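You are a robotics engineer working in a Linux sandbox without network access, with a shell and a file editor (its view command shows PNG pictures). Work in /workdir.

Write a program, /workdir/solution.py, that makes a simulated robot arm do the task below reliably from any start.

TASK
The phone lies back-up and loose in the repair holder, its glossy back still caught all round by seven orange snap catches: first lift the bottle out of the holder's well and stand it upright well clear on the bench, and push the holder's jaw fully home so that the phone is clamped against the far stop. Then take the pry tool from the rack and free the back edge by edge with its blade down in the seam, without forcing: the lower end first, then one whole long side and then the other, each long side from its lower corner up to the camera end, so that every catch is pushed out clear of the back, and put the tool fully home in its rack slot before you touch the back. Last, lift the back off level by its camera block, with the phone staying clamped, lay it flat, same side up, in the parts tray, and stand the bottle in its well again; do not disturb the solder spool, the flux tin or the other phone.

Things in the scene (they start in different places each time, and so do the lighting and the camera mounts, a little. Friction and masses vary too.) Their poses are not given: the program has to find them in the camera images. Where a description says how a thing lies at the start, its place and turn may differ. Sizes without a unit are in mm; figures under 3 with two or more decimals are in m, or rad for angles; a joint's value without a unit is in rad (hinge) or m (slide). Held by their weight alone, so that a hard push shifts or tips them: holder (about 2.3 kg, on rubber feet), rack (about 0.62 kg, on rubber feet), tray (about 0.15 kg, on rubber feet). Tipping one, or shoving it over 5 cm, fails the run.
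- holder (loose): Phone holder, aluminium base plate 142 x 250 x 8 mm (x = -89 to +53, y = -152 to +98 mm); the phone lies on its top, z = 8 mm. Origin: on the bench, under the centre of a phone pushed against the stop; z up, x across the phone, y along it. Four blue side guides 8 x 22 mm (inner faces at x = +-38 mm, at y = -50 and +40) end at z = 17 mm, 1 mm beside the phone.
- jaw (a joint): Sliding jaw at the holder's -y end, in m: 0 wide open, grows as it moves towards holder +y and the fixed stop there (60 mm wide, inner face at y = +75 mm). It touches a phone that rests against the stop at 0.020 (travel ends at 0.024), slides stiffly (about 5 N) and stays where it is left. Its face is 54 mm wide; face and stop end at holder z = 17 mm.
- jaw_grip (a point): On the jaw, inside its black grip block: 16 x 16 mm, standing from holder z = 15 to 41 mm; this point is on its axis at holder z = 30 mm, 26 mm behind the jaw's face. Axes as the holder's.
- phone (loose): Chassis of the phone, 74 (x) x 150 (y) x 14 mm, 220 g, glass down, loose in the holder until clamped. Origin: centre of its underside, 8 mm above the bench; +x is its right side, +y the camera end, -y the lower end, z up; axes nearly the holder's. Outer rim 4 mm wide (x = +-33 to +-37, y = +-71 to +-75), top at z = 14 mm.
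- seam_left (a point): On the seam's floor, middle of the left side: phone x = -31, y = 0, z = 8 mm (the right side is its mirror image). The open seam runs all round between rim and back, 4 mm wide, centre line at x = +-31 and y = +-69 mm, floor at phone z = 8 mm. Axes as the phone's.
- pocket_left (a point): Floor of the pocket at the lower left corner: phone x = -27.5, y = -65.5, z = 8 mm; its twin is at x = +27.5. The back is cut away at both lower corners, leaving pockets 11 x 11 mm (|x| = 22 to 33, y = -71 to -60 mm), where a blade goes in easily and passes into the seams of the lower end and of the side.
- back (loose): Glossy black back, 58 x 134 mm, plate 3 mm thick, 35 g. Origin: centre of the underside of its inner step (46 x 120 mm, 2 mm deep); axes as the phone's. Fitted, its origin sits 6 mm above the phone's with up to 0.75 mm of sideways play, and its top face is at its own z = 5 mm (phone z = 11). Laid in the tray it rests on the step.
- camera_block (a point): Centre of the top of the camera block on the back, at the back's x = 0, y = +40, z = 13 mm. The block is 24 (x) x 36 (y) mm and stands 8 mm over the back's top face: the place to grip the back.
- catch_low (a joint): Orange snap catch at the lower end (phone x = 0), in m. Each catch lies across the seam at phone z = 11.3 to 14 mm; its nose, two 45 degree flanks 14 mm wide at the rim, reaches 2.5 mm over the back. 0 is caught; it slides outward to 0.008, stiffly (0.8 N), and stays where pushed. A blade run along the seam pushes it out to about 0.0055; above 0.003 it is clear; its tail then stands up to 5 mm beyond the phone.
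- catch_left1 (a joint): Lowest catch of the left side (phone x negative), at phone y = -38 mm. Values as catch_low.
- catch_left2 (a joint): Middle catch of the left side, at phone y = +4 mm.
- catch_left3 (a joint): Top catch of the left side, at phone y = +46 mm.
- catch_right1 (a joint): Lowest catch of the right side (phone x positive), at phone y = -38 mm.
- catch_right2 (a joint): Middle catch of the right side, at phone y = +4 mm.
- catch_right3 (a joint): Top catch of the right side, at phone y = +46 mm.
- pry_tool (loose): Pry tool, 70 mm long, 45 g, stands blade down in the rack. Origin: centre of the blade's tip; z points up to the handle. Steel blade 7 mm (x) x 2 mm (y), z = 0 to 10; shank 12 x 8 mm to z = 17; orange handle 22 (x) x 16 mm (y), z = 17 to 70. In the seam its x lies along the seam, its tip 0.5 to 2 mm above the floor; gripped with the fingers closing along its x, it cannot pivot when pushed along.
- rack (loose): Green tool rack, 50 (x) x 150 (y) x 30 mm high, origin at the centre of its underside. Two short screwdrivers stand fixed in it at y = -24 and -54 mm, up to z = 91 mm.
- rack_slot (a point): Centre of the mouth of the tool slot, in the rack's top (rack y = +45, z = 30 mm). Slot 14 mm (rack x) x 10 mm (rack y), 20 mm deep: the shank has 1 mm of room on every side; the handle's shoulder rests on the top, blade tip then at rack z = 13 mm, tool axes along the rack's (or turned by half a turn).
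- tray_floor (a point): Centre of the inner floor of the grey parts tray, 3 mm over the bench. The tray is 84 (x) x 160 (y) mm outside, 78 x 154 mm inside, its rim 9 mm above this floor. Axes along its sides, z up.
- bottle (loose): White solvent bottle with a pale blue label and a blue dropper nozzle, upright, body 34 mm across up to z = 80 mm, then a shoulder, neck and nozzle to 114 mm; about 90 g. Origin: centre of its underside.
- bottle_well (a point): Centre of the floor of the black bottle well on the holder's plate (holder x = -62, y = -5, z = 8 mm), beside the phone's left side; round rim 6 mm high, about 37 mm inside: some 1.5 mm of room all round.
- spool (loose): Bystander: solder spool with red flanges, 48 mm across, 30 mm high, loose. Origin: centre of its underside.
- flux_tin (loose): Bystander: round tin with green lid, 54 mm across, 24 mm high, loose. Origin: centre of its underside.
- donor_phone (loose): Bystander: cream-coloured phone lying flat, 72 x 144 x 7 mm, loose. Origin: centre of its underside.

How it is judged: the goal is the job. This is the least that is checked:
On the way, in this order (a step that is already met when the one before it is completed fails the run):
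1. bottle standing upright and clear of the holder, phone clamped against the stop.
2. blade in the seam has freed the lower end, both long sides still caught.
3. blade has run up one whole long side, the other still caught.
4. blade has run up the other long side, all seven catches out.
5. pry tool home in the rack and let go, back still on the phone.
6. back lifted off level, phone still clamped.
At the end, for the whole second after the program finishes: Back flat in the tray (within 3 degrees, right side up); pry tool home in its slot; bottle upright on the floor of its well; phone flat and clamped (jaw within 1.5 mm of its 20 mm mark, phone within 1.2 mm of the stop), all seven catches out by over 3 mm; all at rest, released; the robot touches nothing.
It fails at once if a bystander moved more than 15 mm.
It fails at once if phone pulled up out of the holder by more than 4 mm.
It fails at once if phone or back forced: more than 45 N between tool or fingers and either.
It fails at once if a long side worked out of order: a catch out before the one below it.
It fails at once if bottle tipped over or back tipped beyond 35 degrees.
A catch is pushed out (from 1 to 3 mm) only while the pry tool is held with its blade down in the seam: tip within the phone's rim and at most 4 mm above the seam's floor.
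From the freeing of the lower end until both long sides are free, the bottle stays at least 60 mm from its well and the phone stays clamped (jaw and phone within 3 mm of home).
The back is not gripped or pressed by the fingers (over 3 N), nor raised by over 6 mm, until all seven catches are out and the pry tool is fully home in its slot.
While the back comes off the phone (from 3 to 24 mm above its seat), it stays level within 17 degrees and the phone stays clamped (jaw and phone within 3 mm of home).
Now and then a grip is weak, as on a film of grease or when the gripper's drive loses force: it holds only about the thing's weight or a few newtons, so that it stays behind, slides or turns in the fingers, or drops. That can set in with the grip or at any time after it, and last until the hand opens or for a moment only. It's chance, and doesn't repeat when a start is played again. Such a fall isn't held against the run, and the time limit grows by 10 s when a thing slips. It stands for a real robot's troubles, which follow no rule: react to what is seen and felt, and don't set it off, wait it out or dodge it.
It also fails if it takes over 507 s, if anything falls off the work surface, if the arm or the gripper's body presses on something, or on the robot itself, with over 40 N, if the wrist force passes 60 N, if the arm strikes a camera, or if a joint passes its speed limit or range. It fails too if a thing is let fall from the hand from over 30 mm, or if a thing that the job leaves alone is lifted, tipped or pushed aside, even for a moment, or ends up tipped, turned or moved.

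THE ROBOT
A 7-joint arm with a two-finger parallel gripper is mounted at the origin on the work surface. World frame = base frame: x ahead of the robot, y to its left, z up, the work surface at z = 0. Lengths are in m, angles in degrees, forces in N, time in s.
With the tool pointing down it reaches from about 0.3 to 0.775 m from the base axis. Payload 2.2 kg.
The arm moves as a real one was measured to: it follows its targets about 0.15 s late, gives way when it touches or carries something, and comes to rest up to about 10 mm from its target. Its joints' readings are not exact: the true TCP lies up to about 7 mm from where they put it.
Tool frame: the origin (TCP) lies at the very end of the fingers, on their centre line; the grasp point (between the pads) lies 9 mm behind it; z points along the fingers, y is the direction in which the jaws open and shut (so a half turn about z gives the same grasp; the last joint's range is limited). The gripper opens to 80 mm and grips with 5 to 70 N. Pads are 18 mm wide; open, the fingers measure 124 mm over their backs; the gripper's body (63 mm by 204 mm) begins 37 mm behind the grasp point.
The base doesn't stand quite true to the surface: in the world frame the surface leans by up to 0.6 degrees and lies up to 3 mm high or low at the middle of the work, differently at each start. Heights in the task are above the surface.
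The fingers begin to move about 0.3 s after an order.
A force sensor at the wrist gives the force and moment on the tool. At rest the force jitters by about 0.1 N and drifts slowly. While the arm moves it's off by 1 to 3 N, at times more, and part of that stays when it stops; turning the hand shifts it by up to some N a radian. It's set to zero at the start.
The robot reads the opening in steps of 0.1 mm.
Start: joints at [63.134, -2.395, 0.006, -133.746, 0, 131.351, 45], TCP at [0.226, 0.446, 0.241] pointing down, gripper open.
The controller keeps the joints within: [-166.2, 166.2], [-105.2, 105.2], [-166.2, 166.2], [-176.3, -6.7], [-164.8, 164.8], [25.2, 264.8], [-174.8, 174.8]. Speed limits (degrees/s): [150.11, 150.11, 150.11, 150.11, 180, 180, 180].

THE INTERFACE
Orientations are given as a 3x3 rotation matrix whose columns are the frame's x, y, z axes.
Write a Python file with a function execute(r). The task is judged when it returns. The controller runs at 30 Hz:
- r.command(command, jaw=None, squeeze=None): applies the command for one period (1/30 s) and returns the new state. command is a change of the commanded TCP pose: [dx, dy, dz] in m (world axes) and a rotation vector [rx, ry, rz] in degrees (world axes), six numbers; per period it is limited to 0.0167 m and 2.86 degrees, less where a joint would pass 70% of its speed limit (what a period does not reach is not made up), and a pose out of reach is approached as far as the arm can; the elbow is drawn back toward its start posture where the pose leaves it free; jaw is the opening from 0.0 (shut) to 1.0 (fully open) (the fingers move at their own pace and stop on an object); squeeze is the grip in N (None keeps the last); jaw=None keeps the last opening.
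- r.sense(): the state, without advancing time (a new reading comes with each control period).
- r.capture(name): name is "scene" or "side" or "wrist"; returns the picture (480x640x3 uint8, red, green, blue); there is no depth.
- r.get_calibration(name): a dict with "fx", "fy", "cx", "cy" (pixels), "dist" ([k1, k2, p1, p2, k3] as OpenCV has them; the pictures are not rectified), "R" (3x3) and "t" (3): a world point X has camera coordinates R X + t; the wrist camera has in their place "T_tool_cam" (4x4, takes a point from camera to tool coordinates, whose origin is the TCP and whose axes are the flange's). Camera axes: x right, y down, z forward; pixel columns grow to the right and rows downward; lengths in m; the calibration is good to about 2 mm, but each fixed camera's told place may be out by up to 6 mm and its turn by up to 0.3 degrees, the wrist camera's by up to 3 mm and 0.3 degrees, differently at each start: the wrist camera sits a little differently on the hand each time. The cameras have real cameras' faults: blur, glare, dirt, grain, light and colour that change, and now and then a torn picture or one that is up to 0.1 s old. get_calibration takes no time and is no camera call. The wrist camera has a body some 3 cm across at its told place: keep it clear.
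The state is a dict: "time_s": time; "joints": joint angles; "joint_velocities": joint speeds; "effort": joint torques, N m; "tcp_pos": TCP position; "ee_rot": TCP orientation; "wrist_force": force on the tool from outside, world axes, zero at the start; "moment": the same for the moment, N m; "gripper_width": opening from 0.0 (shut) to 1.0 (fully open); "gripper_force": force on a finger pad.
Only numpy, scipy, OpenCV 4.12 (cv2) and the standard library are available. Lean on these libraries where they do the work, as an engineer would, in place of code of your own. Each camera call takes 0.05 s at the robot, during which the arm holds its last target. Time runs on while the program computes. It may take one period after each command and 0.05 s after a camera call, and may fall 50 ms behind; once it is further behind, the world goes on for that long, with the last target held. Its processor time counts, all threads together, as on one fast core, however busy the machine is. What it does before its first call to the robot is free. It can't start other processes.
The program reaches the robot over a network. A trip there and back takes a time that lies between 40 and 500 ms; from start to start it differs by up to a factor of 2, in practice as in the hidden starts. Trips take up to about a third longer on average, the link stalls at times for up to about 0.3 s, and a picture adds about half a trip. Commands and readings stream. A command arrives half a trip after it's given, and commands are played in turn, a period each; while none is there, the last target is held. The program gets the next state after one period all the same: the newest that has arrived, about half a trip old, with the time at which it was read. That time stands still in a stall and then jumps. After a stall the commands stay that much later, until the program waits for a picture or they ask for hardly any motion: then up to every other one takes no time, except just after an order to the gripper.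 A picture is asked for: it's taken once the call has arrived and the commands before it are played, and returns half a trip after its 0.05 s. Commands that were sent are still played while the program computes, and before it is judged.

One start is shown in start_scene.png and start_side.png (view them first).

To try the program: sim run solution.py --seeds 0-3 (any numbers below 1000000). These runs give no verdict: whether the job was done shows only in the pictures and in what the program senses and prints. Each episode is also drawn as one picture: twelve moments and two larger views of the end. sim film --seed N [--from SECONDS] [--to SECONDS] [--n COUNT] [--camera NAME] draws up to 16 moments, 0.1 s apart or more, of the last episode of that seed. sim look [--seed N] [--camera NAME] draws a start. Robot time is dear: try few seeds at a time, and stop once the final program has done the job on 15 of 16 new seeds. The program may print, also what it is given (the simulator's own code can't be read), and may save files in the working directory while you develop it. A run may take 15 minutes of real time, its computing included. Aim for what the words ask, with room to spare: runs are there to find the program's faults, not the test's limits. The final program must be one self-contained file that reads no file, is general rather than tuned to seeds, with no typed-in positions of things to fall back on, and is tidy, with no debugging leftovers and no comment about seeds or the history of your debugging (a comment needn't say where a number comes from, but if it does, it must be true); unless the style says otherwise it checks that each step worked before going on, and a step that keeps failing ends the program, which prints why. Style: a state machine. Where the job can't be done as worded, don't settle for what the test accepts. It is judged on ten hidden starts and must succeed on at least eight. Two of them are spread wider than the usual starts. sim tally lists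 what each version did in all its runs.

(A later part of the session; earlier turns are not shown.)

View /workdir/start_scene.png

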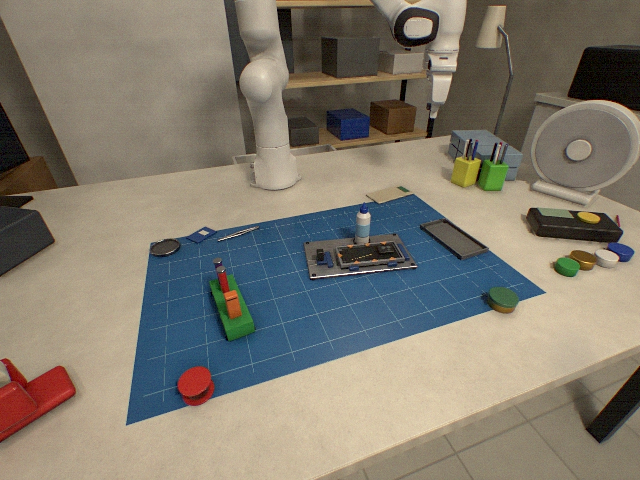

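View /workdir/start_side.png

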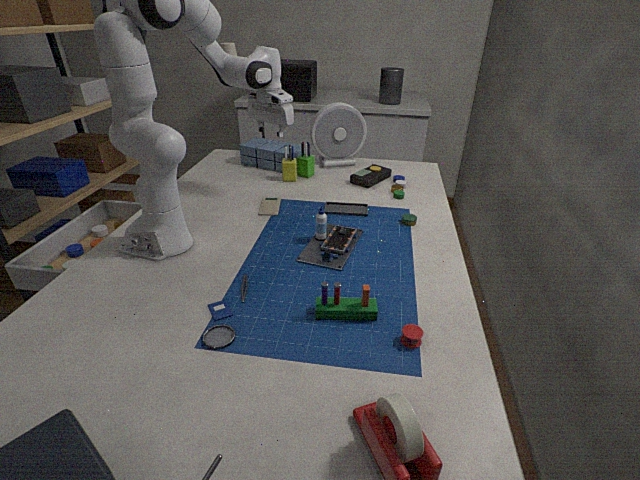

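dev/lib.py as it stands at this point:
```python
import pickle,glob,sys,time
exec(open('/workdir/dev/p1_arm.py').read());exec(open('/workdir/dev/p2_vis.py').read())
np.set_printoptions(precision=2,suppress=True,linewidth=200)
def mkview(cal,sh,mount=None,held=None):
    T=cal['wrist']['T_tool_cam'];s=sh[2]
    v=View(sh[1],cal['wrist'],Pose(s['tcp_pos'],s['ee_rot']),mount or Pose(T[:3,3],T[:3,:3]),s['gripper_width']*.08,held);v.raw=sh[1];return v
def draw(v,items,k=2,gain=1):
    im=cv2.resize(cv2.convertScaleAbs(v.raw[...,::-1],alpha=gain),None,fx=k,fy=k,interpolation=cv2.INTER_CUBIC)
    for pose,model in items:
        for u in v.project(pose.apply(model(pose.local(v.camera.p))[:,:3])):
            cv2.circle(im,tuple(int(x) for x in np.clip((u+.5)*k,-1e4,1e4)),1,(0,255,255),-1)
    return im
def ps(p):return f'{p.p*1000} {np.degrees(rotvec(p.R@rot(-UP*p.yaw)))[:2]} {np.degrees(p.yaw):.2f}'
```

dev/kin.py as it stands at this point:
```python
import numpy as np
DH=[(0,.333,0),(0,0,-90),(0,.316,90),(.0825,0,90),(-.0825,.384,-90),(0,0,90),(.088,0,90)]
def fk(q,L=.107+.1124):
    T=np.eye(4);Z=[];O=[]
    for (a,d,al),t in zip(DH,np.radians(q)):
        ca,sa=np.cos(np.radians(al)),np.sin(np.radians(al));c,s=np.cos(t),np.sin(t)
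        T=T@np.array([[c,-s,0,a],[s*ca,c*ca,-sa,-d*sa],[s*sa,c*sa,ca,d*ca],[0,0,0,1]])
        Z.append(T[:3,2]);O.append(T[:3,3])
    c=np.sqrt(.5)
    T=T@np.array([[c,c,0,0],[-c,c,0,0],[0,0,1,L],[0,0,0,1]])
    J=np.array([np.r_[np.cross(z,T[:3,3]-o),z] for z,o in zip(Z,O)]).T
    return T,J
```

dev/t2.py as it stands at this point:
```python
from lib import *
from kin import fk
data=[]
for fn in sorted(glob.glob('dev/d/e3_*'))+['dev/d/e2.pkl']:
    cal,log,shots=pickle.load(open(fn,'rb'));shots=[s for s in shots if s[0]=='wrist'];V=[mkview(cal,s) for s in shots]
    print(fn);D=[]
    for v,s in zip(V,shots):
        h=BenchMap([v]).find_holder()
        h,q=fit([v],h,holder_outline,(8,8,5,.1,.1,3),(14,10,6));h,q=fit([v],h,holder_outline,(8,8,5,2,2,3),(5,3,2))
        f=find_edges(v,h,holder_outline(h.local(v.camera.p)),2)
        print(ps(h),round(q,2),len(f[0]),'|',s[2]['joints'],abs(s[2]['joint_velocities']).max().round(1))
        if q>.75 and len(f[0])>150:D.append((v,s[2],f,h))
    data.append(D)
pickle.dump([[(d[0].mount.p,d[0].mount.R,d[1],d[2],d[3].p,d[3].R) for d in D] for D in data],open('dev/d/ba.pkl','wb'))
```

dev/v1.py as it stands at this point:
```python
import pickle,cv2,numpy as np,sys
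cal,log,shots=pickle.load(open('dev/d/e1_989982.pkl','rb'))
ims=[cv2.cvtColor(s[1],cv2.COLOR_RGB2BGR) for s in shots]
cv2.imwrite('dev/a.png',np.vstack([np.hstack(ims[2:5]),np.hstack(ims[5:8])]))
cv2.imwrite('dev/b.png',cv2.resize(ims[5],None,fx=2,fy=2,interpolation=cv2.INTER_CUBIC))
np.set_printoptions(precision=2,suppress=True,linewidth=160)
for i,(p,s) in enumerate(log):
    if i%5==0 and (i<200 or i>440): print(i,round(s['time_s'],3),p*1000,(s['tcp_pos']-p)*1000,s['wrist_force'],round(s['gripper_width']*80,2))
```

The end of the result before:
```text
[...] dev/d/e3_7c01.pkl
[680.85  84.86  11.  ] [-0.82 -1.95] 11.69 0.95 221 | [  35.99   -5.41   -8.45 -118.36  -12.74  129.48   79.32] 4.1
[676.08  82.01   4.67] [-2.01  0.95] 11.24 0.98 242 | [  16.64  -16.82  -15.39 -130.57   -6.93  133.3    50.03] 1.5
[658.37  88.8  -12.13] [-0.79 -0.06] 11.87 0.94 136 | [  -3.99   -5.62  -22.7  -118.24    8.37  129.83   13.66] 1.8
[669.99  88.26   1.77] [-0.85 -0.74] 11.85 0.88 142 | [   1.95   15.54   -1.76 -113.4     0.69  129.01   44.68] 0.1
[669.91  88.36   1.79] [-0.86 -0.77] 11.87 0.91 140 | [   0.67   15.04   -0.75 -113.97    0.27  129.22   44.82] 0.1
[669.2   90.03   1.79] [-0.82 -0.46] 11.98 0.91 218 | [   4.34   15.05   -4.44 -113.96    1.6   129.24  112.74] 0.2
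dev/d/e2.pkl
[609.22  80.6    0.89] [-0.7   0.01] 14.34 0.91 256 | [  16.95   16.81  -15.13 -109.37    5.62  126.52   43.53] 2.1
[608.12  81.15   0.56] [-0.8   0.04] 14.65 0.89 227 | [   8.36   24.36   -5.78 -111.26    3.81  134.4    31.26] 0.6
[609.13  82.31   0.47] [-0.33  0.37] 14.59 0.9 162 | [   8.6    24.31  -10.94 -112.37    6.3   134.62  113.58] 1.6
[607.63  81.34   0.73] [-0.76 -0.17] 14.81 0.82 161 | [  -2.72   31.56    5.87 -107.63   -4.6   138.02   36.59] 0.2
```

```bash
cd /workdir && cat > dev/t3.py <<'E'
from lib import *
from kin import fk
data=pickle.load(open('dev/d/ba.pkl','rb'))
foc=489.59;c=np.array([316.41,217.19])
def resid(D,dq,dm,dh,sag=np.zeros(7)):
    out=[];H=Pose(D[-1][4],D[-1][5]).moved(dh)
    for mp,mR,s,(P,px,n,w),_,_ in D:
        T=fk(s['joints']+dq+sag*s['effort'],.2192)[0];cam=Pose(T[:3,3],T[:3,:3])@Pose(mp,mR).moved(dm)
        l=cam.local(H.apply(P));out.append((np.sum((l[:,:2]/l[:,2:]*foc+c-px)*n,1)*w)[::2])
    return np.concatenate(out)
S=np.r_[[1e-3]*3,[np.pi/180]*3]
for D in data:
    for sq in (1e-3,1.):
        o=least_squares(lambda x:np.r_[resid(D,x[:7],x[7:13]*S,x[13:]*S),x[:7]/sq,x[7:10]/2,x[10:13]/.3],np.zeros(19),loss='soft_l1')
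        print(o.x[:7],o.x[7:13],round(np.median(abs(o.fun))*1.48,2),ps(Pose(D[-1][4],D[-1][5]).moved(o.x[13:]*S)))
n=len(data)
def f(x):
    y=x[14:].reshape(n,12)
    return np.concatenate([np.r_[resid(D,x[:7],z[:6]*S,z[6:]*S,x[7:14]*.01),z[:3]/2,z[3:6]/.2] for D,z in zip(data,y)]+[x[:7],x[7:14]/SG])
for SG in (1e-3,1):
    o=least_squares(f,np.zeros(14+12*n),loss='soft_l1',max_nfev=15);print(o.x[:14],np.median(abs(o.fun))*1.48);print(o.x[14:].reshape(n,12))
E
time python3 dev/t3.py
```

```text
[ 0.  0. -0. -0.  0. -0.  0.] [ 1.02  0.45 -1.8   1.26 -1.11  1.38] 0.59 [533.51  92.7    7.29] [-0.01  1.05] 8.32
[-0.   -0.84  0.05 -0.15  1.37 -0.36 -0.52] [ 0.26  0.38 -1.52  0.74 -0.62 -0.05] 0.43 [534.38  94.17  13.39] [0.72 0.34] 9.45
[-0.  0. -0. -0.  0. -0.  0.] [ -5.62   7.97 -31.41   1.04   1.11   1.57] 0.88 [531.56  68.62  31.59] [-0.25 -1.2 ] -11.97
[-0.   -0.67 -0.51  0.31  3.14 -0.66 -2.71] [ -1.02  -1.47 -10.99  -0.27   0.24  -0.05] 0.57 [531.89  76.12  22.92] [ 1.08 -0.39] -10.07
[ 0. -0. -0.  0.  0.  0.  0.] [ 0.05 -0.02 -0.49  0.58 -0.04  4.55] 0.4 [ 517.12 -100.63   11.17] [ 1.12 -0.48] -6.58
[-0.    0.17 -0.12 -0.16  2.51  0.42  0.75] [-0.    0.    0.01 -0.02  0.    0.05] 0.24 [ 522.21 -102.21    5.33] [1.43 0.2 ] -4.31
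[ 0. -0. -0.  0.  0.  0.  0.] [ -1.94   4.16 -20.52  -0.     0.38   4.32] 1.09 [575.08 -54.37  23.15] [-1.36 -0.47] 5.11
[ 0.   -1.98  1.41 -1.13  2.93  0.84 -0.1 ] [ -1.08  -3.63 -18.6   -0.43   0.18   0.05] 0.59 [584.03 -25.9   32.54] [ 0.48 -2.1 ] 9.19
[ 0.  0. -0. -0.  0. -0.  0.] [-0.16  0.19 -0.02  0.76 -0.14  1.52] 0.7 [676.73  91.34   3.6 ] [-0.66 -0.7 ] 10.29
[-0.   -0.82  0.02 -0.38  1.38 -0.23 -0.49] [-0.16 -3.14 -0.45  0.26  0.02  0.01] 0.41 [673.12  98.71  10.29] [ 0.15 -0.24] 11.51
[ 0.  0.  0. -0.  0. -0.  0.] [ 2.62  2.34 -1.23  0.44 -0.36  0.14] 0.42 [609.5   81.04   2.63] [-0.38  0.39] 14.45
[-0.    1.06  0.29  0.38  0.72 -0.86  0.05] [ 0.8   1.22  0.23  0.16  0.16 -0.03] 0.43 [601.86  86.38  -8.86] [-0.06  1.44] 14.34
[-0.27 -0.1  -0.54 -0.3   1.21  0.28 -0.13 -0.    0.    0.   -0.   -0.    0.    0.  ] 0.5529382604912519
[[ -1.47   0.2   -1.32   0.34  -1.09  -0.35  -6.83  -0.64   4.13   1.21   1.25  -1.19]
 [ -4.96   0.97 -27.74   0.15   0.93  -0.01   1.51  -2.06  26.64   0.91  -0.82  -1.5 ]
 [ -0.5   -3.26  -0.15   0.08   0.56   2.65  13.85  14.75   4.81   2.39  -1.54  -3.76]
 [ -0.59  -1.64 -16.68  -0.64   0.16   2.4   -3.09  -1.26  16.09   0.47  -0.16  -4.07]
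 [ -1.35  -3.7   -0.43   0.2   -0.07  -0.11   5.63  -1.68   1.89   0.66   0.27  -1.44]
 [  3.9   -2.64  -0.4   -0.92  -0.7   -0.08   2.66  -6.39   0.58  -0.35   0.59  -1.6 ]]
[-0.    0.3  -0.49  1.94  1.34  0.37 -0.   -5.06  0.1   5.73 -7.99 -1.37 -6.28 -0.22] 0.5152900224779358
[[ -3.89  -0.04  -0.73   0.24  -0.25  -0.45  -2.48   3.07   1.13   1.14   0.31  -0.9 ]
 [ -2.66   0.21 -10.62   0.09   0.37  -0.13   3.68   2.52  10.9    0.91  -0.36  -1.19]
 [ -0.14   0.04  -0.1    0.13   0.     2.41  10.06  15.57   4.43   2.38  -0.76  -3.2 ]
 [ -0.34  -2.76  -5.24  -0.71  -0.03   2.08  -0.43   3.32   4.41   0.34   0.06  -3.56]
 [ -1.84  -1.9   -0.47   0.11   0.11  -0.04   5.75   1.06   0.81   0.53   0.29  -1.35]
 [  2.1    0.57   1.7   -0.37  -0.3   -0.03   5.09  -2.7   -1.73   0.28   0.14  -1.52]]

real	0m19.726s
user	0m34.895s
sys	0m0.088s
```

```bash
cd /workdir && python3 - <<'E'
import pickle,glob
for fn in sorted(glob.glob('dev/d/e3_*')):
    cal,log,shots=pickle.load(open(fn,'rb'))
    s=shots[3];print([round(l[0]['time_s'],3) for l in log[s[3]-2:s[3]+3]],s[2]['time_s'])
    shots=[(n,im,log[i][0] if i<len(log) else st,i) for n,im,st,i in shots]
    pickle.dump((cal,log,shots),open(fn,'wb'))
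E
python3 dev/t2.py | cut -d'|' -f1; python3 dev/t3.py
```

```text
[6.217, 6.225, 6.925, 6.958, 6.992] 6.9
[5.683, 5.725, 6.475, 6.508, 6.542] 6.4333
[5.583, 5.617, 6.15, 6.175, 6.217] 6.1083
[5.642, 5.675, 6.242, 6.275, 6.308] 6.1917
[6.008, 6.042, 6.742, 6.775, 6.808] 6.7167
dev/d/e3_027f.pkl
[545.25  79.11  10.19] [-2.16  0.15] 9.23 0.94 209 
[541.96  77.74   3.52] [-1.94 -0.08] 9.05 0.96 245 
[523.21  81.25  -8.21] [-1.78 -0.12] 9.42 1.0 145 
[535.78  82.93   0.61] [-1.1   0.05] 9.70 0.89 199 
[537.3   82.93   1.58] [-1.14 -0.14] 9.74 0.91 200 
[535.78  83.73   0.17] [-1.27 -0.13] 9.96 0.93 147 
dev/d/e3_248c.pkl
[540.96  64.65  10.8 ] [0.29 0.29] -10.56 0.98 180 
[536.74  61.44   4.18] [-1.66  0.47] -10.98 0.96 256 
[515.42  64.5   -8.33] [-3.36  1.55] -10.33 0.96 109 
[528.97  67.26   2.72] [-1.22  0.1 ] -10.35 0.92 218 
[530.24  67.19   1.43] [-1.22  0.11] -10.37 0.92 218 
[529.28  67.08   0.92] [-0.98 -0.14] -10.35 0.88 165 
dev/d/e3_3d26.pkl
[619.44 519.98   4.35] [-0.04  0.2 ] 91.91 0.04 217 
[ 526.5  -123.05   13.12] [-0.96  0.  ] -2.46 0.98 228 
[ 507.76 -120.33    1.56] [-1.36  0.96] -2.33 1.0 218 
[ 521.25 -119.75    8.75] [-0.44  0.63] -1.99 0.92 137 
[ 523.12 -119.75    6.31] [-0.49  0.77] -1.96 0.91 139 
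[ 521.89 -118.29    6.42] [-1.69  0.74] -1.75 0.93 100 
dev/d/e3_4bfc.pkl
[588.   -38.28 -50.53] [ 0.48 -1.22] -178.47 0.53 215 
[585.64 -62.61   6.72] [-2.29 -0.73] 8.94 0.98 256 
[566.84 -59.6   -5.95] [-1.31  1.22] 9.29 0.98 250 
[579.14 -57.42   4.46] [-1.15 -0.31] 9.41 0.89 197 
[580.96 -57.45   2.38] [-1.17 -0.24] 9.42 0.89 199 
[578.26 -56.66   1.6 ] [-1.42  0.11] 9.63 0.87 153 
dev/d/e3_7c01.pkl
[680.48  85.08  11.56] [-0.77 -1.98] 11.71 0.95 221 
[676.17  81.93   4.65] [-2.02  0.95] 11.24 0.98 242 
[658.24  88.9  -12.24] [-0.79 -0.06] 11.87 0.94 136 
[670.02  88.25   1.78] [-0.85 -0.73] 11.85 0.88 142 
[669.86  88.34   1.75] [-0.86 -0.77] 11.87 0.92 140 
[669.2   90.03   1.79] [-0.82 -0.46] 11.98 0.91 218 
dev/d/e2.pkl
[609.22  80.6    0.89] [-0.7   0.01] 14.34 0.91 256 
[608.12  81.15   0.56] [-0.8   0.04] 14.65 0.89 227 
[609.13  82.31   0.47] [-0.33  0.37] 14.59 0.9 162 
[607.63  81.34   0.73] [-0.76 -0.17] 14.81 0.82 161 
[ 0.  0. -0. -0.  0. -0.  0.] [ 1.13  0.47 -1.86  1.29 -1.13  1.33] 0.6 [533.37  92.77   7.43] [0.01 1.08] 8.38
[ 0.   -0.82  0.02 -0.11  1.36 -0.39 -0.56] [ 0.26  0.4  -1.53  0.78 -0.64 -0.06] 0.43 [534.24  94.07  13.51] [0.74 0.37] 9.47
[ 0.  0. -0. -0.  0. -0.  0.] [ -6.12   8.35 -33.71   1.14   1.2    1.37] 0.96 [531.36  68.33  33.85] [-0.2  -1.34] -11.78
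[ 0.   -0.5  -0.63  0.31  3.37 -0.6  -3.2 ] [ -1.07  -1.52 -12.42  -0.29   0.25  -0.05] 0.62 [531.22  75.34  23.1 ] [ 1.2  -0.31] -9.83
[ 0. -0. -0.  0.  0.  0.  0.] [ 0.04 -0.02 -0.56  0.6  -0.05  4.69] 0.42 [517.12 -99.99  11.45] [ 1.18 -0.56] -6.72
[-0.    0.16 -0.13 -0.21  2.59  0.47  0.76] [-0.    0.    0.01 -0.02  0.    0.06] 0.24 [ 522.45 -101.64    5.11] [1.5  0.16] -4.39
[ 0. -0. -0.  0.  0.  0.  0.] [ -2.15   4.33 -22.37  -0.02   0.43   4.44] 1.18 [574.87 -54.4   25.07] [-1.37 -0.5 ] 4.98
[ 0.   -1.92  1.44 -1.2   3.1   0.94 -0.19] [ -1.23  -3.66 -20.73  -0.45   0.21   0.04] 0.6 [583.68 -25.02  33.78] [ 0.55 -2.11] 9.22
[ 0.  0. -0. -0.  0. -0.  0.] [-0.42  0.21 -0.13  0.79 -0.11  1.45] 0.73 [676.67  91.55   3.68] [-0.68 -0.78] 10.36
[ 0.   -0.8  -0.04 -0.25  1.51 -0.38 -0.72] [-0.26 -2.73 -0.45  0.3   0.04 -0.01] 0.41 [672.98  98.67  10.96] [ 0.22 -0.24] 11.62
[ 0.  0.  0. -0.  0. -0.  0.] [ 2.62  2.34 -1.23  0.44 -0.36  0.14] 0.42 [609.5   81.04   2.63] [-0.38  0.39] 14.45
[-0.    1.06  0.29  0.38  0.72 -0.86  0.05] [ 0.8   1.22  0.23  0.16  0.16 -0.03] 0.43 [601.86  86.38  -8.86] [-0.06  1.44] 14.34
[-0.23 -0.19 -0.54 -0.42  1.2   0.38 -0.27 -0.    0.    0.   -0.   -0.    0.    0.  ] 0.5779980521374517
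[[ -1.27   0.28  -1.45   0.3   -1.16  -0.28  -7.25  -0.66   4.4    1.15   1.27  -1.07]
 [ -2.67   1.28 -24.76   0.2    0.49  -0.09   1.07  -2.03  24.96   0.87  -0.44  -1.22]
 [  1.79  -0.1    0.68   0.11  -0.42   2.99   8.15  13.34   5.67   2.5   -0.64  -3.89]
 [  0.63  -1.5  -16.42  -0.7   -0.04   2.66  -3.32  -0.94  16.28   0.45   0.    -4.16]
 [ -1.82  -3.93  -0.46   0.18  -0.02  -0.04   5.54  -0.85   1.98   0.61   0.14  -1.32]
 [  4.14  -2.8   -0.34  -0.93  -0.77  -0.09   2.32  -5.98   0.84  -0.38   0.59  -1.4 ]]
[-0.15  0.61 -0.64  2.27  1.51  0.39 -0.26 -4.27  0.32  4.95 -9.03 -0.89 -7.2  -0.17] 0.5361603940418361
[[-3.12 -0.1  -0.02  0.24 -0.12 -0.4  -0.9   0.77 -1.19  1.26  0.33 -1.1 ]
 [-2.19  0.26 -7.99  0.12  0.29 -0.17  3.92  0.09  7.37  1.03 -0.34 -1.29]
 [-2.06  4.22 -0.22  0.23 -0.05  2.54  6.95 10.31  2.37  2.62 -0.57 -3.48]
 [-0.3  -2.76 -3.6  -0.72 -0.04  2.13 -0.8   0.87  1.23  0.47  0.17 -3.76]
 [-1.92 -1.47 -0.56  0.1   0.17  0.03  5.67 -2.17 -0.97  0.53  0.39 -1.57]
 [ 2.19  0.58  0.92 -0.48 -0.28  0.2   5.55 -5.82 -2.53  0.2   0.19 -1.9 ]]
```

```bash
cd /workdir && cat > dev/t4.py <<'E'
from lib import *
out=[]
for fn in ['dev/d/e3_4bfc.pkl','dev/d/e3_7c01.pkl']:
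    cal,log,shots=pickle.load(open(fn,'rb'));V=[mkview(cal,s) for s in shots[2:5]]
    for v in V:print(v.camera.p,Rotation.from_matrix(v.hand.R).as_euler('xyz',degrees=True))
    BenchMap.CELL=.0007;BenchMap.SHAPE=(850,1600);BenchMap.CORNER=np.array([.24,-.56])
    L=[np.nan_to_num(l) for l in BenchMap(V).layers(0,lambda c:(c[...,0]-cv2.blur(c[...,0],(15,15)))*5+90)]
    out.append(np.dstack(L[::-1]).clip(0,255).astype(np.uint8)[::-1,::-1])
cv2.imwrite('dev/a.png',np.vstack(out))
E
python3 dev/t4.py
```

View /workdir/dev/a.png

```text
[0.57 0.26 0.51] [179.72 -19.15  -0.15]
[0.57 0.01 0.51] [179.78 -19.2    0.02]
[ 0.57 -0.24  0.51] [-179.8   -19.05   -0.01]
[0.57 0.26 0.51] [179.83 -19.34  -0.13]
[0.57 0.01 0.51] [179.71 -19.13   0.06]
[ 0.57 -0.24  0.51] [-179.91  -19.08   -0.01]
```

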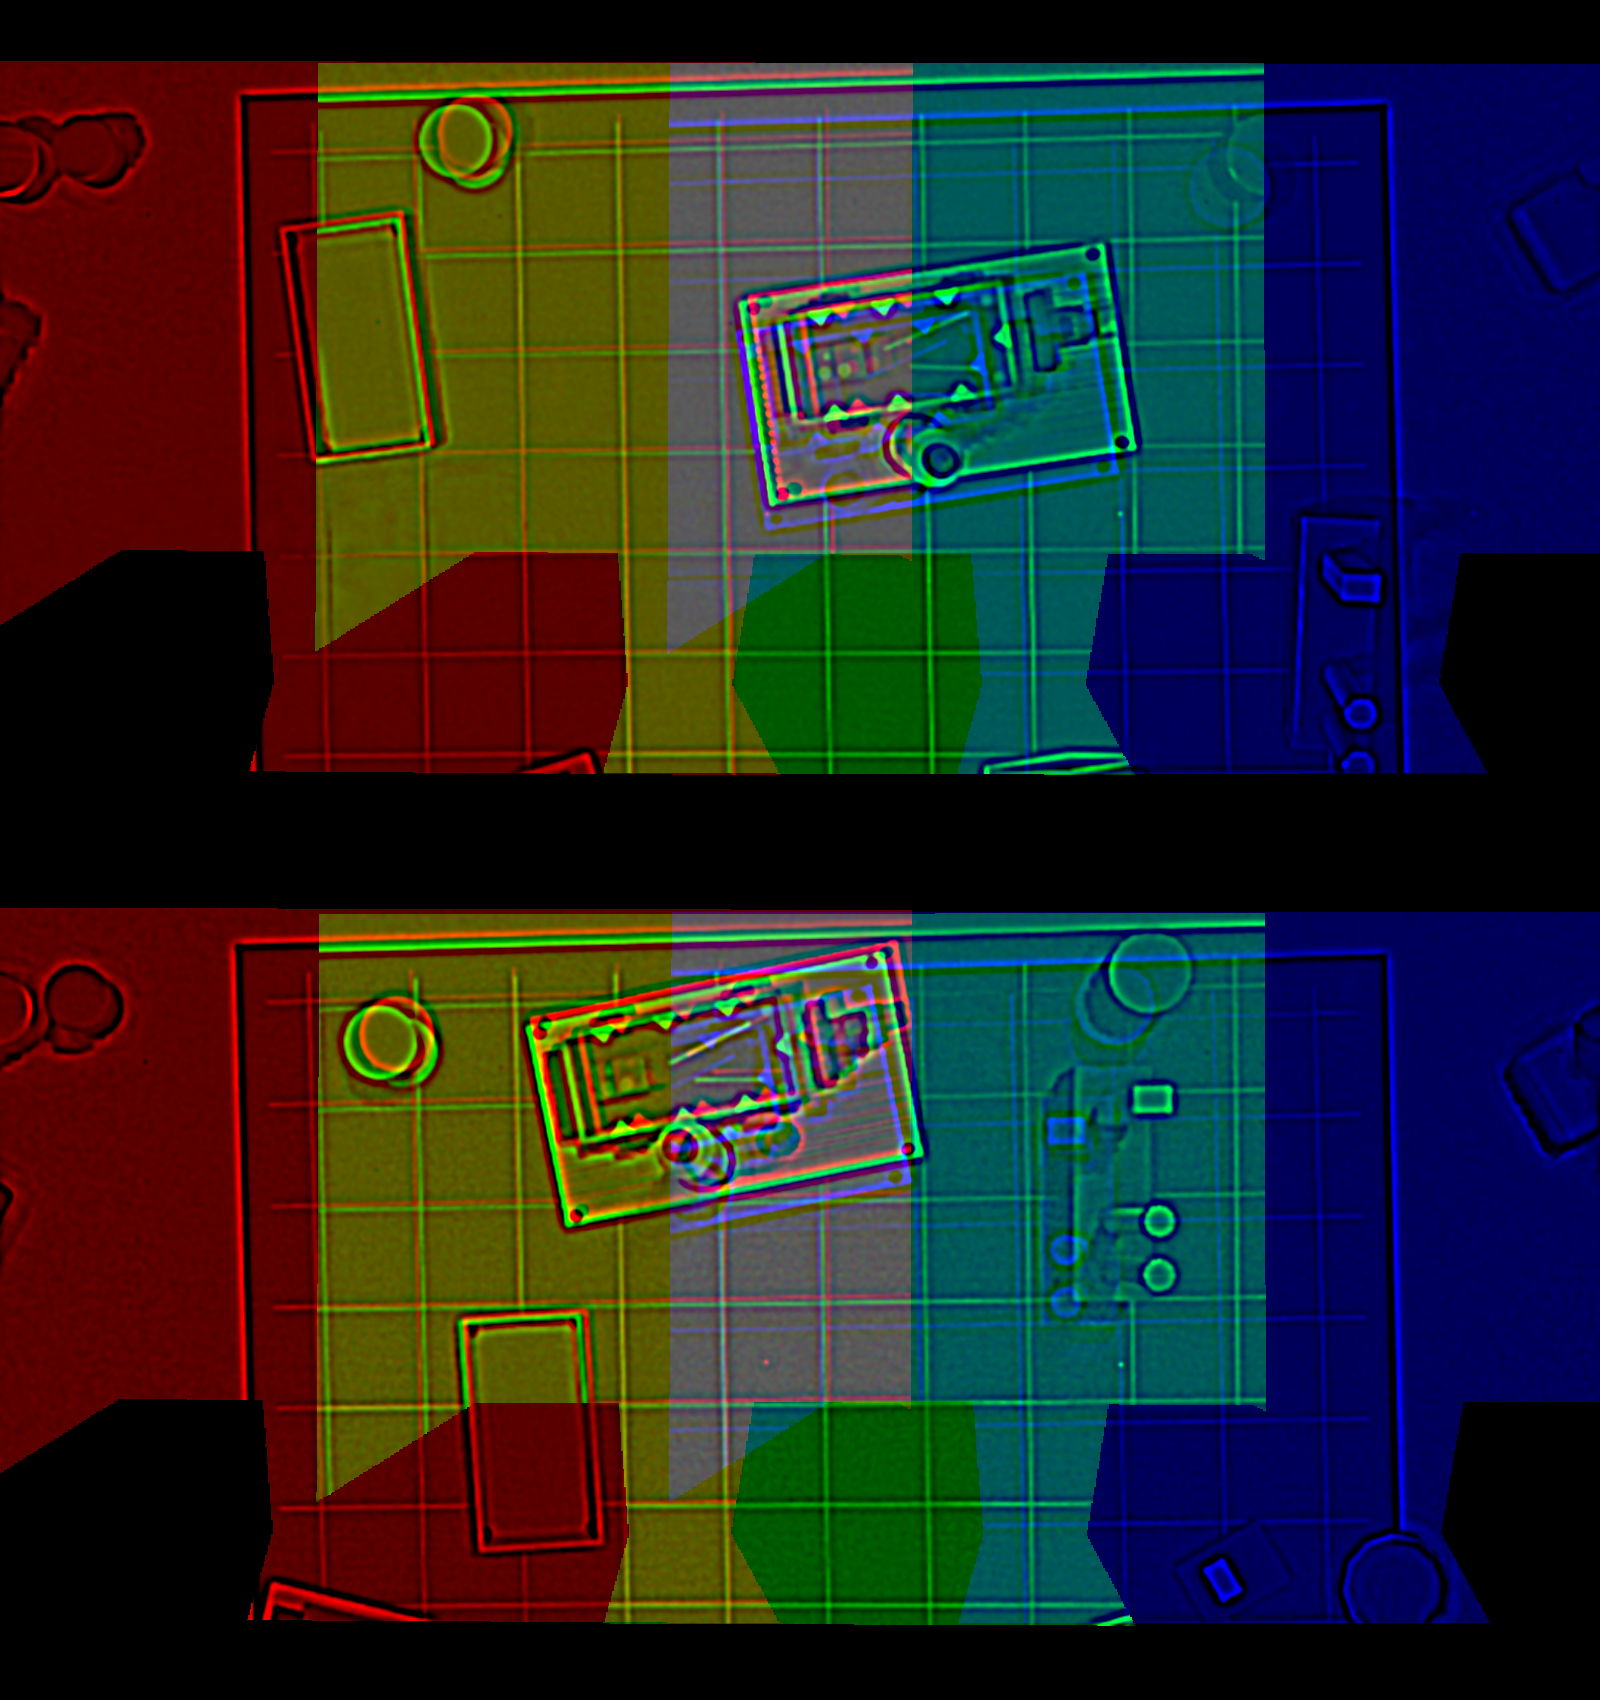

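```bash
cd /workdir && cat > dev/t5.py <<'E'
from lib import *
from kin import fk
G=71.
def grid(eye):
    P=[]
    for i in range(-3,4):P.append(edge((i*G,-360,0),(i*G,360,0),(1,0,0),LIGHT,6))
    for j in range(-5,6):P.append(edge((-230,j*G,0),(230,j*G,0),(0,1,0),LIGHT,6))
    return np.vstack(P)
def ridge(view,pose,outline,reach):
    pts=pose.apply(outline[:,:3]);px=view.project(pts);al=view.project(pts+outline[:,3:6]@pose.R.T*MM)-px;al/=np.linalg.norm(al,axis=1,keepdims=True);n=al[:,::-1]*[1,-1]
    o=np.arange(-reach-4,reach+5);c,seen=view.colours(px[:,None]+o[:,None]*n[:,None]);g=c[...,1]
    r=np.minimum(g[:,3:-3]-g[:,:-6],g[:,3:-3]-g[:,6:]);b=r[:,1:-1].argmax(1)+1;k=np.arange(len(b))
    a0,a1,a2=g[k,b+2],g[k,b+3],g[k,b+4];sh=b-1-reach+np.clip((a2-a0)/(2*(2*a1-a0-a2)+1e-6),-1,1)
    ok=seen.all(1)&(r[k,b]>4)&(tint(c[k,b],BLUE)>.3)
    return outline[ok,:3],(px+sh[:,None]*n)[ok],n[ok],np.ones(ok.sum())
import lib;lib.find_edges=ridge
data=[]
for fn in sorted(glob.glob('dev/d/e3_*'))+['dev/d/e2.pkl','dev/d/e1_989982.pkl']:
    cal,log,shots=pickle.load(open(fn,'rb'));shots=[s for s in shots if s[0]=='wrist'];V=[mkview(cal,s) for s in shots]
    print(fn);D=[]
    for v,s in zip(V,shots):
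        best=None
        for dx in(-.014,0,.014):
          for dy in (-.012,0,.012):
            p,q=fit([v],Pose.flat(.515+dx,dy,0,.02),grid,(8,8,3,.2,.2,1),(14,8));p,q=fit([v],p,grid,(8,8,5,2,2,3),(6,3,2))
            f=ridge(v,p,grid(0),2)
            if best is None or len(f[0])*q>best[0]:best=(len(f[0])*q,p,q,f)
        _,p,q,f=best;e=np.sum((v.project(p.apply(f[0]))-f[1])*f[2],1)
        print(ps(p),round(q,2),len(f[0]),round(np.median(abs(e))*1.48,2),'|',s[2]['joints'].round(0))
        D.append((v.mount.p,v.mount.R,s[2],f,p.p,p.R))
    data.append(D)
pickle.dump(data,open('dev/d/ba.pkl','wb'))
E
python3 dev/t5.py
```

```text
dev/d/e3_027f.pkl
[520.84 -17.64   6.38] [-1.56 -0.4 ] 0.98 0.99 567 0.09 | [  36.   -5.   -8. -118.  -13.  129.   80.]
[517.04 -16.52  -0.8 ] [-1.78 -0.28] 0.77 1.0 961 0.09 | [  17.  -17.  -15. -131.   -7.  133.   50.]
[498.64 -10.36 -11.58] [-1.44  0.54] 1.14 1.0 662 0.08 | [  -4.   -6.  -23. -118.    8.  130.   14.]
[510.64 -11.24  -0.45] [-1.34 -0.02] 1.44 0.99 383 0.1 | [   2.   15.   -2. -114.    1.  129.   45.]
[512.26 -11.23   0.4 ] [-1.36 -0.17] 1.48 0.99 394 0.11 | [   1.   15.   -1. -114.    0.  129.   45.]
[512.01  -9.32   0.05] [-1.04  0.07] 1.50 1.0 369 0.05 | [   4.   15.   -4. -114.    2.  129.  113.]
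dev/d/e3_248c.pkl
[523.67 -17.43   4.92] [-1.16 -0.48] 1.40 0.96 597 0.12 | [  36.   -5.   -9. -118.  -13.  129.   79.]
[519.16 -17.37  -0.42] [-1.77 -0.1 ] 1.10 1.0 892 0.1 | [  17.  -17.  -15. -131.   -7.  133.   50.]
[498.65 -10.42 -10.82] [-1.41  0.79] 1.47 1.0 670 0.1 | [  -4.   -6.  -23. -118.    8.  130.   14.]
[510.95 -11.88   1.14] [-1.14  0.08] 1.74 1.0 354 0.13 | [   2.   15.   -2. -114.    1.  129.   45.]
[512.23 -11.9   -0.2 ] [-1.15  0.11] 1.75 1.0 357 0.11 | [   1.   15.   -1. -114.    0.  129.   45.]
[512.14 -11.02  -0.21] [-1.04 -0.03] 1.77 1.0 298 0.07 | [   4.   15.   -4. -114.    2.  129.  113.]
dev/d/e3_3d26.pkl
[521.75 -17.99   7.71] [-0.83 -0.38] 1.31 1.0 732 0.15 | [  36.   -5.   -9. -118.  -13.  129.   79.]
[516.66 -16.59   3.54] [-1.4  -0.04] 1.09 1.0 999 0.14 | [  17.  -17.  -16. -131.   -7.  133.   50.]
[497.16 -11.09  -6.91] [-1.14  0.89] 1.38 1.0 626 0.13 | [  -4.   -6.  -23. -118.    8.  130.   14.]
[509.92 -12.54   6.15] [-0.87  0.06] 1.66 1.0 422 0.12 | [   2.   15.   -2. -114.    1.  129.   45.]
[511.8  -12.56   3.75] [-0.88  0.18] 1.67 1.0 421 0.12 | [   0.   15.   -0. -114.    0.  129.   45.]
[511.19 -10.22   3.54] [-0.75  0.07] 1.70 1.0 419 0.1 | [   4.   15.   -4. -114.    2.  129.  113.]
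dev/d/e3_4bfc.pkl
[523.32 -18.98   3.98] [-1.27 -0.7 ] 1.20 1.0 697 0.1 | [  36.   -5.   -9. -118.  -13.  129.   79.]
[519.02 -17.69  -0.99] [-1.83 -0.38] 0.98 1.0 873 0.1 | [  17.  -17.  -15. -131.   -7.  133.   50.]
[499.78 -11.9  -12.01] [-1.54  0.6 ] 1.29 1.0 579 0.09 | [  -4.   -6.  -23. -118.    8.  130.   14.]
[510.99 -13.11   0.93] [-1.33 -0.24] 1.62 0.99 376 0.11 | [   2.   15.   -2. -114.    1.  129.   45.]
[512.79 -13.17  -1.16] [-1.33 -0.14] 1.62 1.0 368 0.12 | [   0.   15.   -0. -114.    0.  129.   45.]
[510.73 -11.54  -0.77] [-1.37  0.04] 1.63 1.0 330 0.07 | [   4.   15.   -4. -114.    2.  129.  113.]
dev/d/e3_7c01.pkl
[522.22 -16.88   4.25] [-1.01 -1.26] 1.23 1.0 605 0.12 | [  36.   -6.   -8. -118.  -13.  129.   79.]
[517.57 -16.78  -0.89] [-1.71 -0.89] 0.96 1.0 941 0.13 | [  17.  -17.  -15. -131.   -7.  133.   50.]
[498.84 -10.99 -10.4 ] [-1.42 -0.07] 1.31 1.0 659 0.12 | [  -4.   -6.  -23. -118.    8.  130.   14.]
[511.24 -12.23  -0.28] [-1.14 -0.66] 1.55 1.0 464 0.11 | [   2.   16.   -2. -113.    1.  129.   45.]
[511.12 -12.15  -0.42] [-1.15 -0.66] 1.57 1.0 457 0.12 | [   1.   15.   -1. -114.    0.  129.   45.]
[511.23  -9.58  -0.49] [-1.16 -0.73] 1.58 1.0 350 0.07 | [   4.   15.   -4. -114.    2.  129.  113.]
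dev/d/e2.pkl
[511.48  -9.15  -0.42] [-0.83  0.26] 1.55 1.0 438 0.09 | [  17.   17.  -15. -109.    6.  127.   44.]
[511.36  -9.21   0.88] [-0.91  0.2 ] 1.89 1.0 154 0.06 | [   8.   24.   -6. -111.    4.  134.   31.]
[512.39  -6.32   0.23] [-0.58  0.18] 1.68 1.0 163 0.11 | [   9.   24.  -11. -112.    6.  135.  114.]
[511.28  -9.1    1.31] [-0.97  0.14] 1.92 1.0 80 0.08 | [  -3.   32.    6. -108.   -5.  138.   37.]
dev/d/e1_989982.pkl
[524.13  -6.51   2.46] [-0.67 -0.17] 1.59 1.0 361 0.11 | [  37.   -4.   -8. -130.   -0.  127.   74.]
[512.78  -6.49  -1.26] [-1.09  0.25] 1.66 0.99 489 0.1 | [  11.  -13.  -10. -140.   -4.  126.   49.]
[500.46  -3.42  -6.19] [-1.06  0.81] 1.60 0.99 364 0.12 | [ -17.   -4.  -12. -130.   -2.  126.   18.]
[512.24  -2.23   0.09] [-0.75  0.26] 1.91 1.0 357 0.1 | [  -5.    3.    5. -141.   -1.  143.   45.]
[511.7   -4.51   0.15] [-0.89  0.21] 1.92 1.0 281 0.07 | [  -3.    3.    3. -141.   -1.  143.  -14.]
```

```bash
cd /workdir && cat > dev/t6.py <<'E'
from lib import *
from kin import fk
data=pickle.load(open('dev/d/ba.pkl','rb'));data=data[:5]+[data[5]+data[6]]
S=np.r_[[1e-3]*3,[np.pi/180]*3];W=np.array([.3,.3,.3,.05,.05,.03])
obs=[[(Pose(s['tcp_pos'],s['ee_rot'])@Pose(mp,mR)).inverse()@Pose(p,R) for mp,mR,s,f,p,R in D] for D in data]
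def res(k,g,z,mode):
    out=[]
    for (mp,mR,s,f,p,R),o in zip(data[k],obs[k]):
        dq=g[:7]+(g[7:14]*.01*s['effort'] if mode==1 else g[7:14]*np.radians(s['joints']-data[0][3][2]['joints']) if mode==2 else 0)
        T=fk(s['joints']+dq,.2192)[0]
        m=Pose(T[:3,3],T[:3,:3])@Pose(mp,mR).moved(z[:6]*S)@Pose(o.p*(1+g[14]*.01),o.R)
        out.append(m.minus(Pose.flat(.512,0,0,0).moved(z[6:]*S))/S/W)
    return np.array(out)
n=len(data)
for mode in (0,1,2):
    f=lambda x:np.concatenate([np.r_[res(k,x[:15],z,mode).ravel(),z[:3]/2,z[3:6]/.2] for k,z in enumerate(x[15:].reshape(n,12))]+[x[:15]/3])
    o=least_squares(f,np.zeros(15+12*n),loss='soft_l1',max_nfev=25);print(mode,o.cost,o.x[:15]);Z=o.x[15:].reshape(n,12);print(Z)
    print(res(1,o.x[:15],Z[1],mode)*W);print(res(5,o.x[:15],Z[5],mode)*W)
E
python3 dev/t6.py
```

```text
0 363.8815223070857 [ 2.6   0.42 -0.01 -0.79  1.59  0.73  0.77  0.   -0.   -0.   -0.   -0.   -0.   -0.   -1.71]
[[-0.58  1.51  0.84  0.24  0.16 -0.02 -3.96 22.38 -4.44  0.08  0.27  2.3 ]
 [-1.24  0.21 -0.14 -0.07  0.11  0.1  -4.36 21.66 -2.95  0.01  0.49  2.45]
 [-0.19 -0.15  0.75 -0.06  0.12  0.03 -4.53 21.4  -0.32  0.29  0.55  2.45]
 [-0.12 -0.35  0.55  0.07 -0.13 -0.03 -4.71 21.52 -4.15 -0.03  0.49  2.45]
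 [ 0.17 -1.12  1.41 -0.07  0.01 -0.09 -3.87 22.35 -4.92 -0.   -0.19  2.45]
 [-0.07  1.92 -1.01 -0.12  0.1   0.02 -4.64 21.68 -2.76  0.06  0.63  2.45]]
[[-0.15  0.21  0.48  0.09  0.05  0.19]
 [ 6.41 -0.99  1.55 -0.21 -0.13 -0.2 ]
 [-0.27  1.19 -1.78  0.14  0.09  0.03]
 [-0.67 -0.17  0.62 -0.02 -0.02 -0.01]
 [ 0.69 -0.07 -0.63 -0.01  0.01 -0.01]
 [ 0.03  0.04 -0.47 -0.01 -0.02 -0.  ]]
[[ 1.18  0.8  -0.37  0.12  0.   -0.1 ]
 [ 0.37 -1.17 -0.24 -0.09 -0.05  0.05]
 [-0.16  0.08  0.16  0.16  0.02 -0.19]
 [-0.17 -0.39 -0.29 -0.06 -0.01  0.1 ]
 [ 0.11  0.1  -0.52 -0.03  0.15 -0.  ]
 [-0.06  0.09  0.03 -0.07  0.06  0.09]
 [ 0.65  0.2   0.58  0.06 -0.07  0.04]
 [-1.09 -0.15  0.33  0.01  0.03 -0.03]
 [-0.57 -0.03  0.38  0.   -0.07 -0.03]]
1 333.3586782537496 [  2.87   0.75  -0.34  -0.27   1.81   0.57   0.64   0.05   0.5   -2.38  -1.64  -7.87   4.21 -14.35  -1.7 ]
[[-0.53  1.48  0.99  0.28  0.15  0.02 -3.65 22.66 -5.14  0.2   0.34  2.23]
 [-1.23  0.16  0.14 -0.04  0.11  0.1  -4.06 21.87 -3.92  0.12  0.55  2.43]
 [-0.17 -0.33  1.3  -0.03  0.12  0.03 -4.15 21.64 -1.59  0.39  0.63  2.43]
 [-0.06 -0.47  1.06  0.1  -0.14 -0.04 -4.33 21.75 -5.37  0.07  0.56  2.43]
 [ 0.19 -1.18  1.99 -0.04  0.01 -0.07 -3.56 22.54 -5.95  0.1  -0.12  2.39]
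 [-0.34  1.99 -0.16 -0.15  0.2  -0.03 -3.93 21.45 -4.29  0.12  0.56  2.47]]
[[-0.21  0.15  0.14  0.04  0.08  0.17]
 [ 5.83 -1.2   0.85 -0.21 -0.03 -0.23]
 [-0.25  0.5  -1.71  0.1   0.08  0.  ]
 [-0.58  0.02  1.02 -0.   -0.04  0.  ]
 [ 0.75 -0.14 -0.26 -0.01 -0.   -0.01]
 [-0.03  0.01 -0.28 -0.01 -0.03  0.  ]]
[[ 0.97  0.88 -0.37  0.07  0.02 -0.01]
 [ 0.82 -1.22 -0.1  -0.11 -0.14 -0.02]
 [ 0.11 -0.07  0.72  0.01  0.   -0.12]
 [-0.   -1.3  -0.41 -0.18 -0.07  0.03]
 [-0.49  0.08 -1.1  -0.08  0.31  0.02]
 [-0.51  0.15 -0.24 -0.03  0.17  0.04]
 [ 0.02 -0.01  0.55  0.09 -0.    0.01]
 [-0.7  -0.05  0.48  0.02  0.01  0.02]
 [-0.08  0.29  0.5   0.11 -0.06 -0.09]]
2 333.0649844088583 [ 3.51  0.51 -0.13 -0.28  1.75  0.42  0.59 -0.02  0.09  0.33  0.32 -0.21 -0.28 -0.   -1.33]
[[-0.2   1.74  2.03  0.27  0.14 -0.02 -2.15 29.84 -4.61  0.2   0.15  3.17]
 [-0.84  0.56  0.86 -0.04  0.11  0.07 -2.6  28.95 -3.24  0.13  0.38  3.35]
 [ 0.24 -0.05  2.4  -0.04  0.13  0.01 -2.56 28.76 -1.21  0.39  0.44  3.34]
 [ 0.28 -0.17  2.03  0.1  -0.13 -0.06 -2.8  28.89 -4.93  0.07  0.37  3.35]
 [ 0.4  -0.95  2.5  -0.04  0.02 -0.05 -1.98 29.91 -5.04  0.11 -0.31  3.28]
 [-0.37  2.05 -0.68 -0.17  0.15  0.02 -3.3  28.87 -2.55  0.13  0.56  3.3 ]]
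[[-0.27  0.02  0.16  0.13  0.14  0.1 ]
 [ 5.91 -1.15  1.41 -0.17 -0.04 -0.29]
 [-0.29  0.41 -1.19  0.06  0.04 -0.  ]
 [-0.41 -0.09  0.86 -0.01 -0.02 -0.  ]
 [ 0.93  0.1  -0.39 -0.    0.01  0.01]
 [-0.02  0.02 -0.25 -0.03 -0.05  0.  ]]
[[ 1.83  0.13  0.12  0.06 -0.15 -0.09]
 [ 0.71 -1.58  0.02 -0.13 -0.14  0.08]
 [-0.07  0.1   0.66  0.07  0.03 -0.16]
 [-0.06 -0.47 -0.1  -0.09 -0.06  0.12]
 [-0.01 -0.08 -0.71 -0.01  0.18 -0.02]
 [-0.49  0.11 -0.08 -0.03  0.08  0.05]
 [ 0.73  0.09  1.04  0.03 -0.16  0.  ]
 [-1.93  0.14 -0.16 -0.01  0.14 -0.  ]
 [-0.91  0.09 -0.12  0.05  0.02 -0.01]]
```

```bash
cd /workdir && cat > dev/t7.py <<'E'
from lib import *
from kin import fk
data=pickle.load(open('dev/d/ba.pkl','rb'));data=data[:5]+[data[5]+data[6]]
S=np.r_[[1e-3]*3,[np.pi/180]*3];W=np.array([.4,.4,.4,.05,.05,.03])
obs=[[(Pose(s['tcp_pos'],s['ee_rot'])@Pose(mp,mR)).inverse()@Pose(p,R) for mp,mR,s,f,p,R in D] for D in data]
def res(k,g,z):
    out=[]
    for (mp,mR,s,f,p,R),o in zip(data[k],obs[k]):
        T=fk(s['joints']+np.r_[0,g[:6]],.2192)[0]
        m=Pose(T[:3,3],T[:3,:3])@Pose(mp,mR).moved(z[:6]*S)@Pose(o.p*70/71,o.R)
        out.append(m.minus(Pose.flat(.512,0,0,0).moved(z[6:]*S))/S/W)
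    return np.array(out)
n=len(data)
f=lambda x:np.concatenate([np.r_[res(k,x[:6],z).ravel(),z[:3]/2,z[3:6]/.2] for k,z in enumerate(x[6:].reshape(n,12))]+[x[:6]/5])
o=least_squares(f,np.zeros(6+12*n),x_scale='jac');print(o.cost,o.x[:6]);Z=o.x[6:].reshape(n,12);print(Z)
for k in (1,2,5):print(res(k,o.x[:6],Z[k])*W)
cal,log,shots=pickle.load(open('dev/d/e3_248c.pkl','rb'))
for s in shots[2:7]:
    for l in log[s[3]-3:s[3]+3]:print(round(l[0]['time_s'],2),l[0]['tcp_pos']*1000,l[0]['joints'])
    print()
E
python3 dev/t7.py
```

```text
923.7420627712235 [ 0.57 -0.26 -0.42  1.67  0.5   0.67]
[[-0.79  1.21 -1.21  0.25  0.13 -0.09 -2.46 -2.52 -2.33  0.12  0.32 -0.42]
 [-0.84  0.25 -4.01 -0.04  0.06  0.12 -2.66 -3.37  0.72  0.07  0.54 -0.35]
 [ 0.03 -0.58 -1.22 -0.06  0.08  0.03 -2.59 -3.41  1.99  0.33  0.59 -0.33]
 [ 0.09 -0.65 -1.86  0.08 -0.18 -0.04 -2.84 -3.27 -1.6   0.01  0.53 -0.32]
 [ 0.25 -1.13 -1.87 -0.06 -0.04 -0.09 -2.52 -2.76 -1.41  0.02 -0.15 -0.33]
 [ 0.03  1.83 -1.34 -0.13  0.14  0.06 -2.72 -3.42 -2.49  0.09  0.6  -0.38]]
[[-2.   -0.05  0.14  0.1   0.08  0.16]
 [ 4.63 -1.03  1.42 -0.17 -0.08 -0.21]
 [-2.09  1.7  -1.67  0.15  0.06  0.07]
 [-0.91 -0.28  0.84 -0.04 -0.01 -0.01]
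 [ 0.42 -0.24 -0.42 -0.03  0.02 -0.01]
 [-0.04 -0.1  -0.31 -0.01 -0.07  0.  ]]
[[-1.7  -0.3  -0.5   0.12  0.1   0.13]
 [ 4.02  0.03  1.75 -0.11 -0.09 -0.16]
 [-2.1   1.31 -1.67  0.1   0.09  0.05]
 [-1.   -0.48  1.71 -0.06 -0.11 -0.03]
 [ 0.88 -0.46 -0.64 -0.05  0.02 -0.01]
 [-0.1  -0.09 -0.64  0.   -0.01  0.02]]
[[ 0.94  0.77 -0.38  0.06 -0.04 -0.06]
 [ 0.05 -1.32 -0.29 -0.15 -0.07  0.08]
 [-0.3  -0.06  0.23  0.06  0.02 -0.15]
 [-0.68 -0.8  -0.52 -0.15 -0.    0.11]
 [-0.01  0.26 -0.66  0.    0.17 -0.  ]
 [ 0.09  0.52  0.11 -0.    0.07  0.09]
 [ 0.81  0.49  0.79  0.09 -0.1   0.03]
 [-0.68  0.02  0.34  0.04  0.02 -0.05]
 [-0.23  0.12  0.38  0.06 -0.07 -0.05]]
3.23 [531.9  252.39 395.5 ] [  37.45   -4.82   -9.57 -117.96  -12.79  129.38   79.4 ]
3.26 [531.86 252.52 395.7 ] [  37.45   -4.82   -9.55 -117.93  -12.8   129.34   79.43]
3.29 [531.83 252.76 395.95] [  37.44   -4.82   -9.51 -117.9   -12.81  129.32   79.46]
3.85 [530.76 247.91 397.82] [  36.08   -5.46   -8.54 -118.4   -12.72  129.32   79.31]
3.89 [530.07 247.7  398.39] [  36.06   -5.63   -8.51 -118.52  -12.72  129.32   79.31]
3.92 [529.59 247.56 398.61] [  36.06   -5.73   -8.49 -118.61  -12.71  129.32   79.31]

5.66 [524.43   0.07 399.66] [  20.77  -18.33  -19.43 -131.23   -7.72  132.9    50.76]
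5.68 [524.42  -1.58 399.67] [  20.58  -18.33  -19.43 -131.24   -7.63  132.91   50.5 ]
5.72 [524.42  -3.21 399.68] [  20.38  -18.33  -19.43 -131.23   -7.52  132.91   50.2 ]
6.47 [529.74   0.33 397.23] [  16.68  -16.82  -15.44 -130.58   -6.94  133.31   49.95]
6.51 [529.86   0.31 397.25] [  16.64  -16.79  -15.4  -130.56   -6.93  133.31   49.95]
6.54 [529.92   0.31 397.24] [  16.61  -16.78  -15.37 -130.55   -6.93  133.31   49.94]

8.28 [ 531.55 -252.41  398.43] [   0.36   -5.67  -26.99 -118.02    7.4   129.86   14.44]
8.29 [ 531.71 -252.08  398.5 ] [   0.27   -5.67  -26.87 -118.02    7.41  129.85   14.44]
8.33 [ 532.14 -251.22  398.73] [   0.03   -5.67  -26.53 -118.01    7.41  129.85   14.44]
8.91 [ 530.74 -250.01  397.03] [  -4.1    -5.67  -22.59 -118.4     8.43  129.85   13.65]
8.94 [ 530.73 -249.98  396.97] [  -4.16   -5.67  -22.53 -118.41    8.45  129.85   13.64]
8.97 [ 530.72 -249.96  396.97] [  -4.18   -5.67  -22.51 -118.41    8.45  129.85   13.64]

11.04 [603.36   4.68 218.68] [   2.07   15.64   -1.72 -113.34    0.66  129.05   44.77]
11.07 [603.44   4.62 218.78] [   2.06   15.64   -1.73 -113.32    0.65  129.05   44.78]
11.11 [603.45   4.61 218.77] [   2.06   15.64   -1.72 -113.32    0.65  129.05   44.78]
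11.68 [601.94   3.15 220.13] [   1.92   15.27   -1.72 -113.65    0.65  129.05   44.79]
11.72 [601.77   3.13 220.22] [   1.92   15.24   -1.72 -113.68    0.65  129.05   44.79]
11.75 [601.68   3.1  220.43] [   1.92   15.2    -1.73 -113.7     0.64  129.05   44.79]

19.98 [601.87  -0.08 220.99] [   0.55   15.09   -0.6  -113.82    0.24  129.26   44.81]
20.02 [601.87  -0.09 220.98] [   0.55   15.09   -0.6  -113.82    0.24  129.26   44.81]
20.04 [601.86  -0.08 220.97] [   0.55   15.09   -0.6  -113.82    0.24  129.26   44.81]
20.62 [601.9   -0.09 221.02] [   0.55   15.09   -0.6  -113.82    0.24  129.26   44.81]
20.67 [601.87  -0.06 220.98] [   0.55   15.09   -0.6  -113.82    0.24  129.26   44.81]
20.7 [601.87  -0.09 220.97] [   0.55   15.09   -0.6  -113.82    0.23  129.26   44.81]
```

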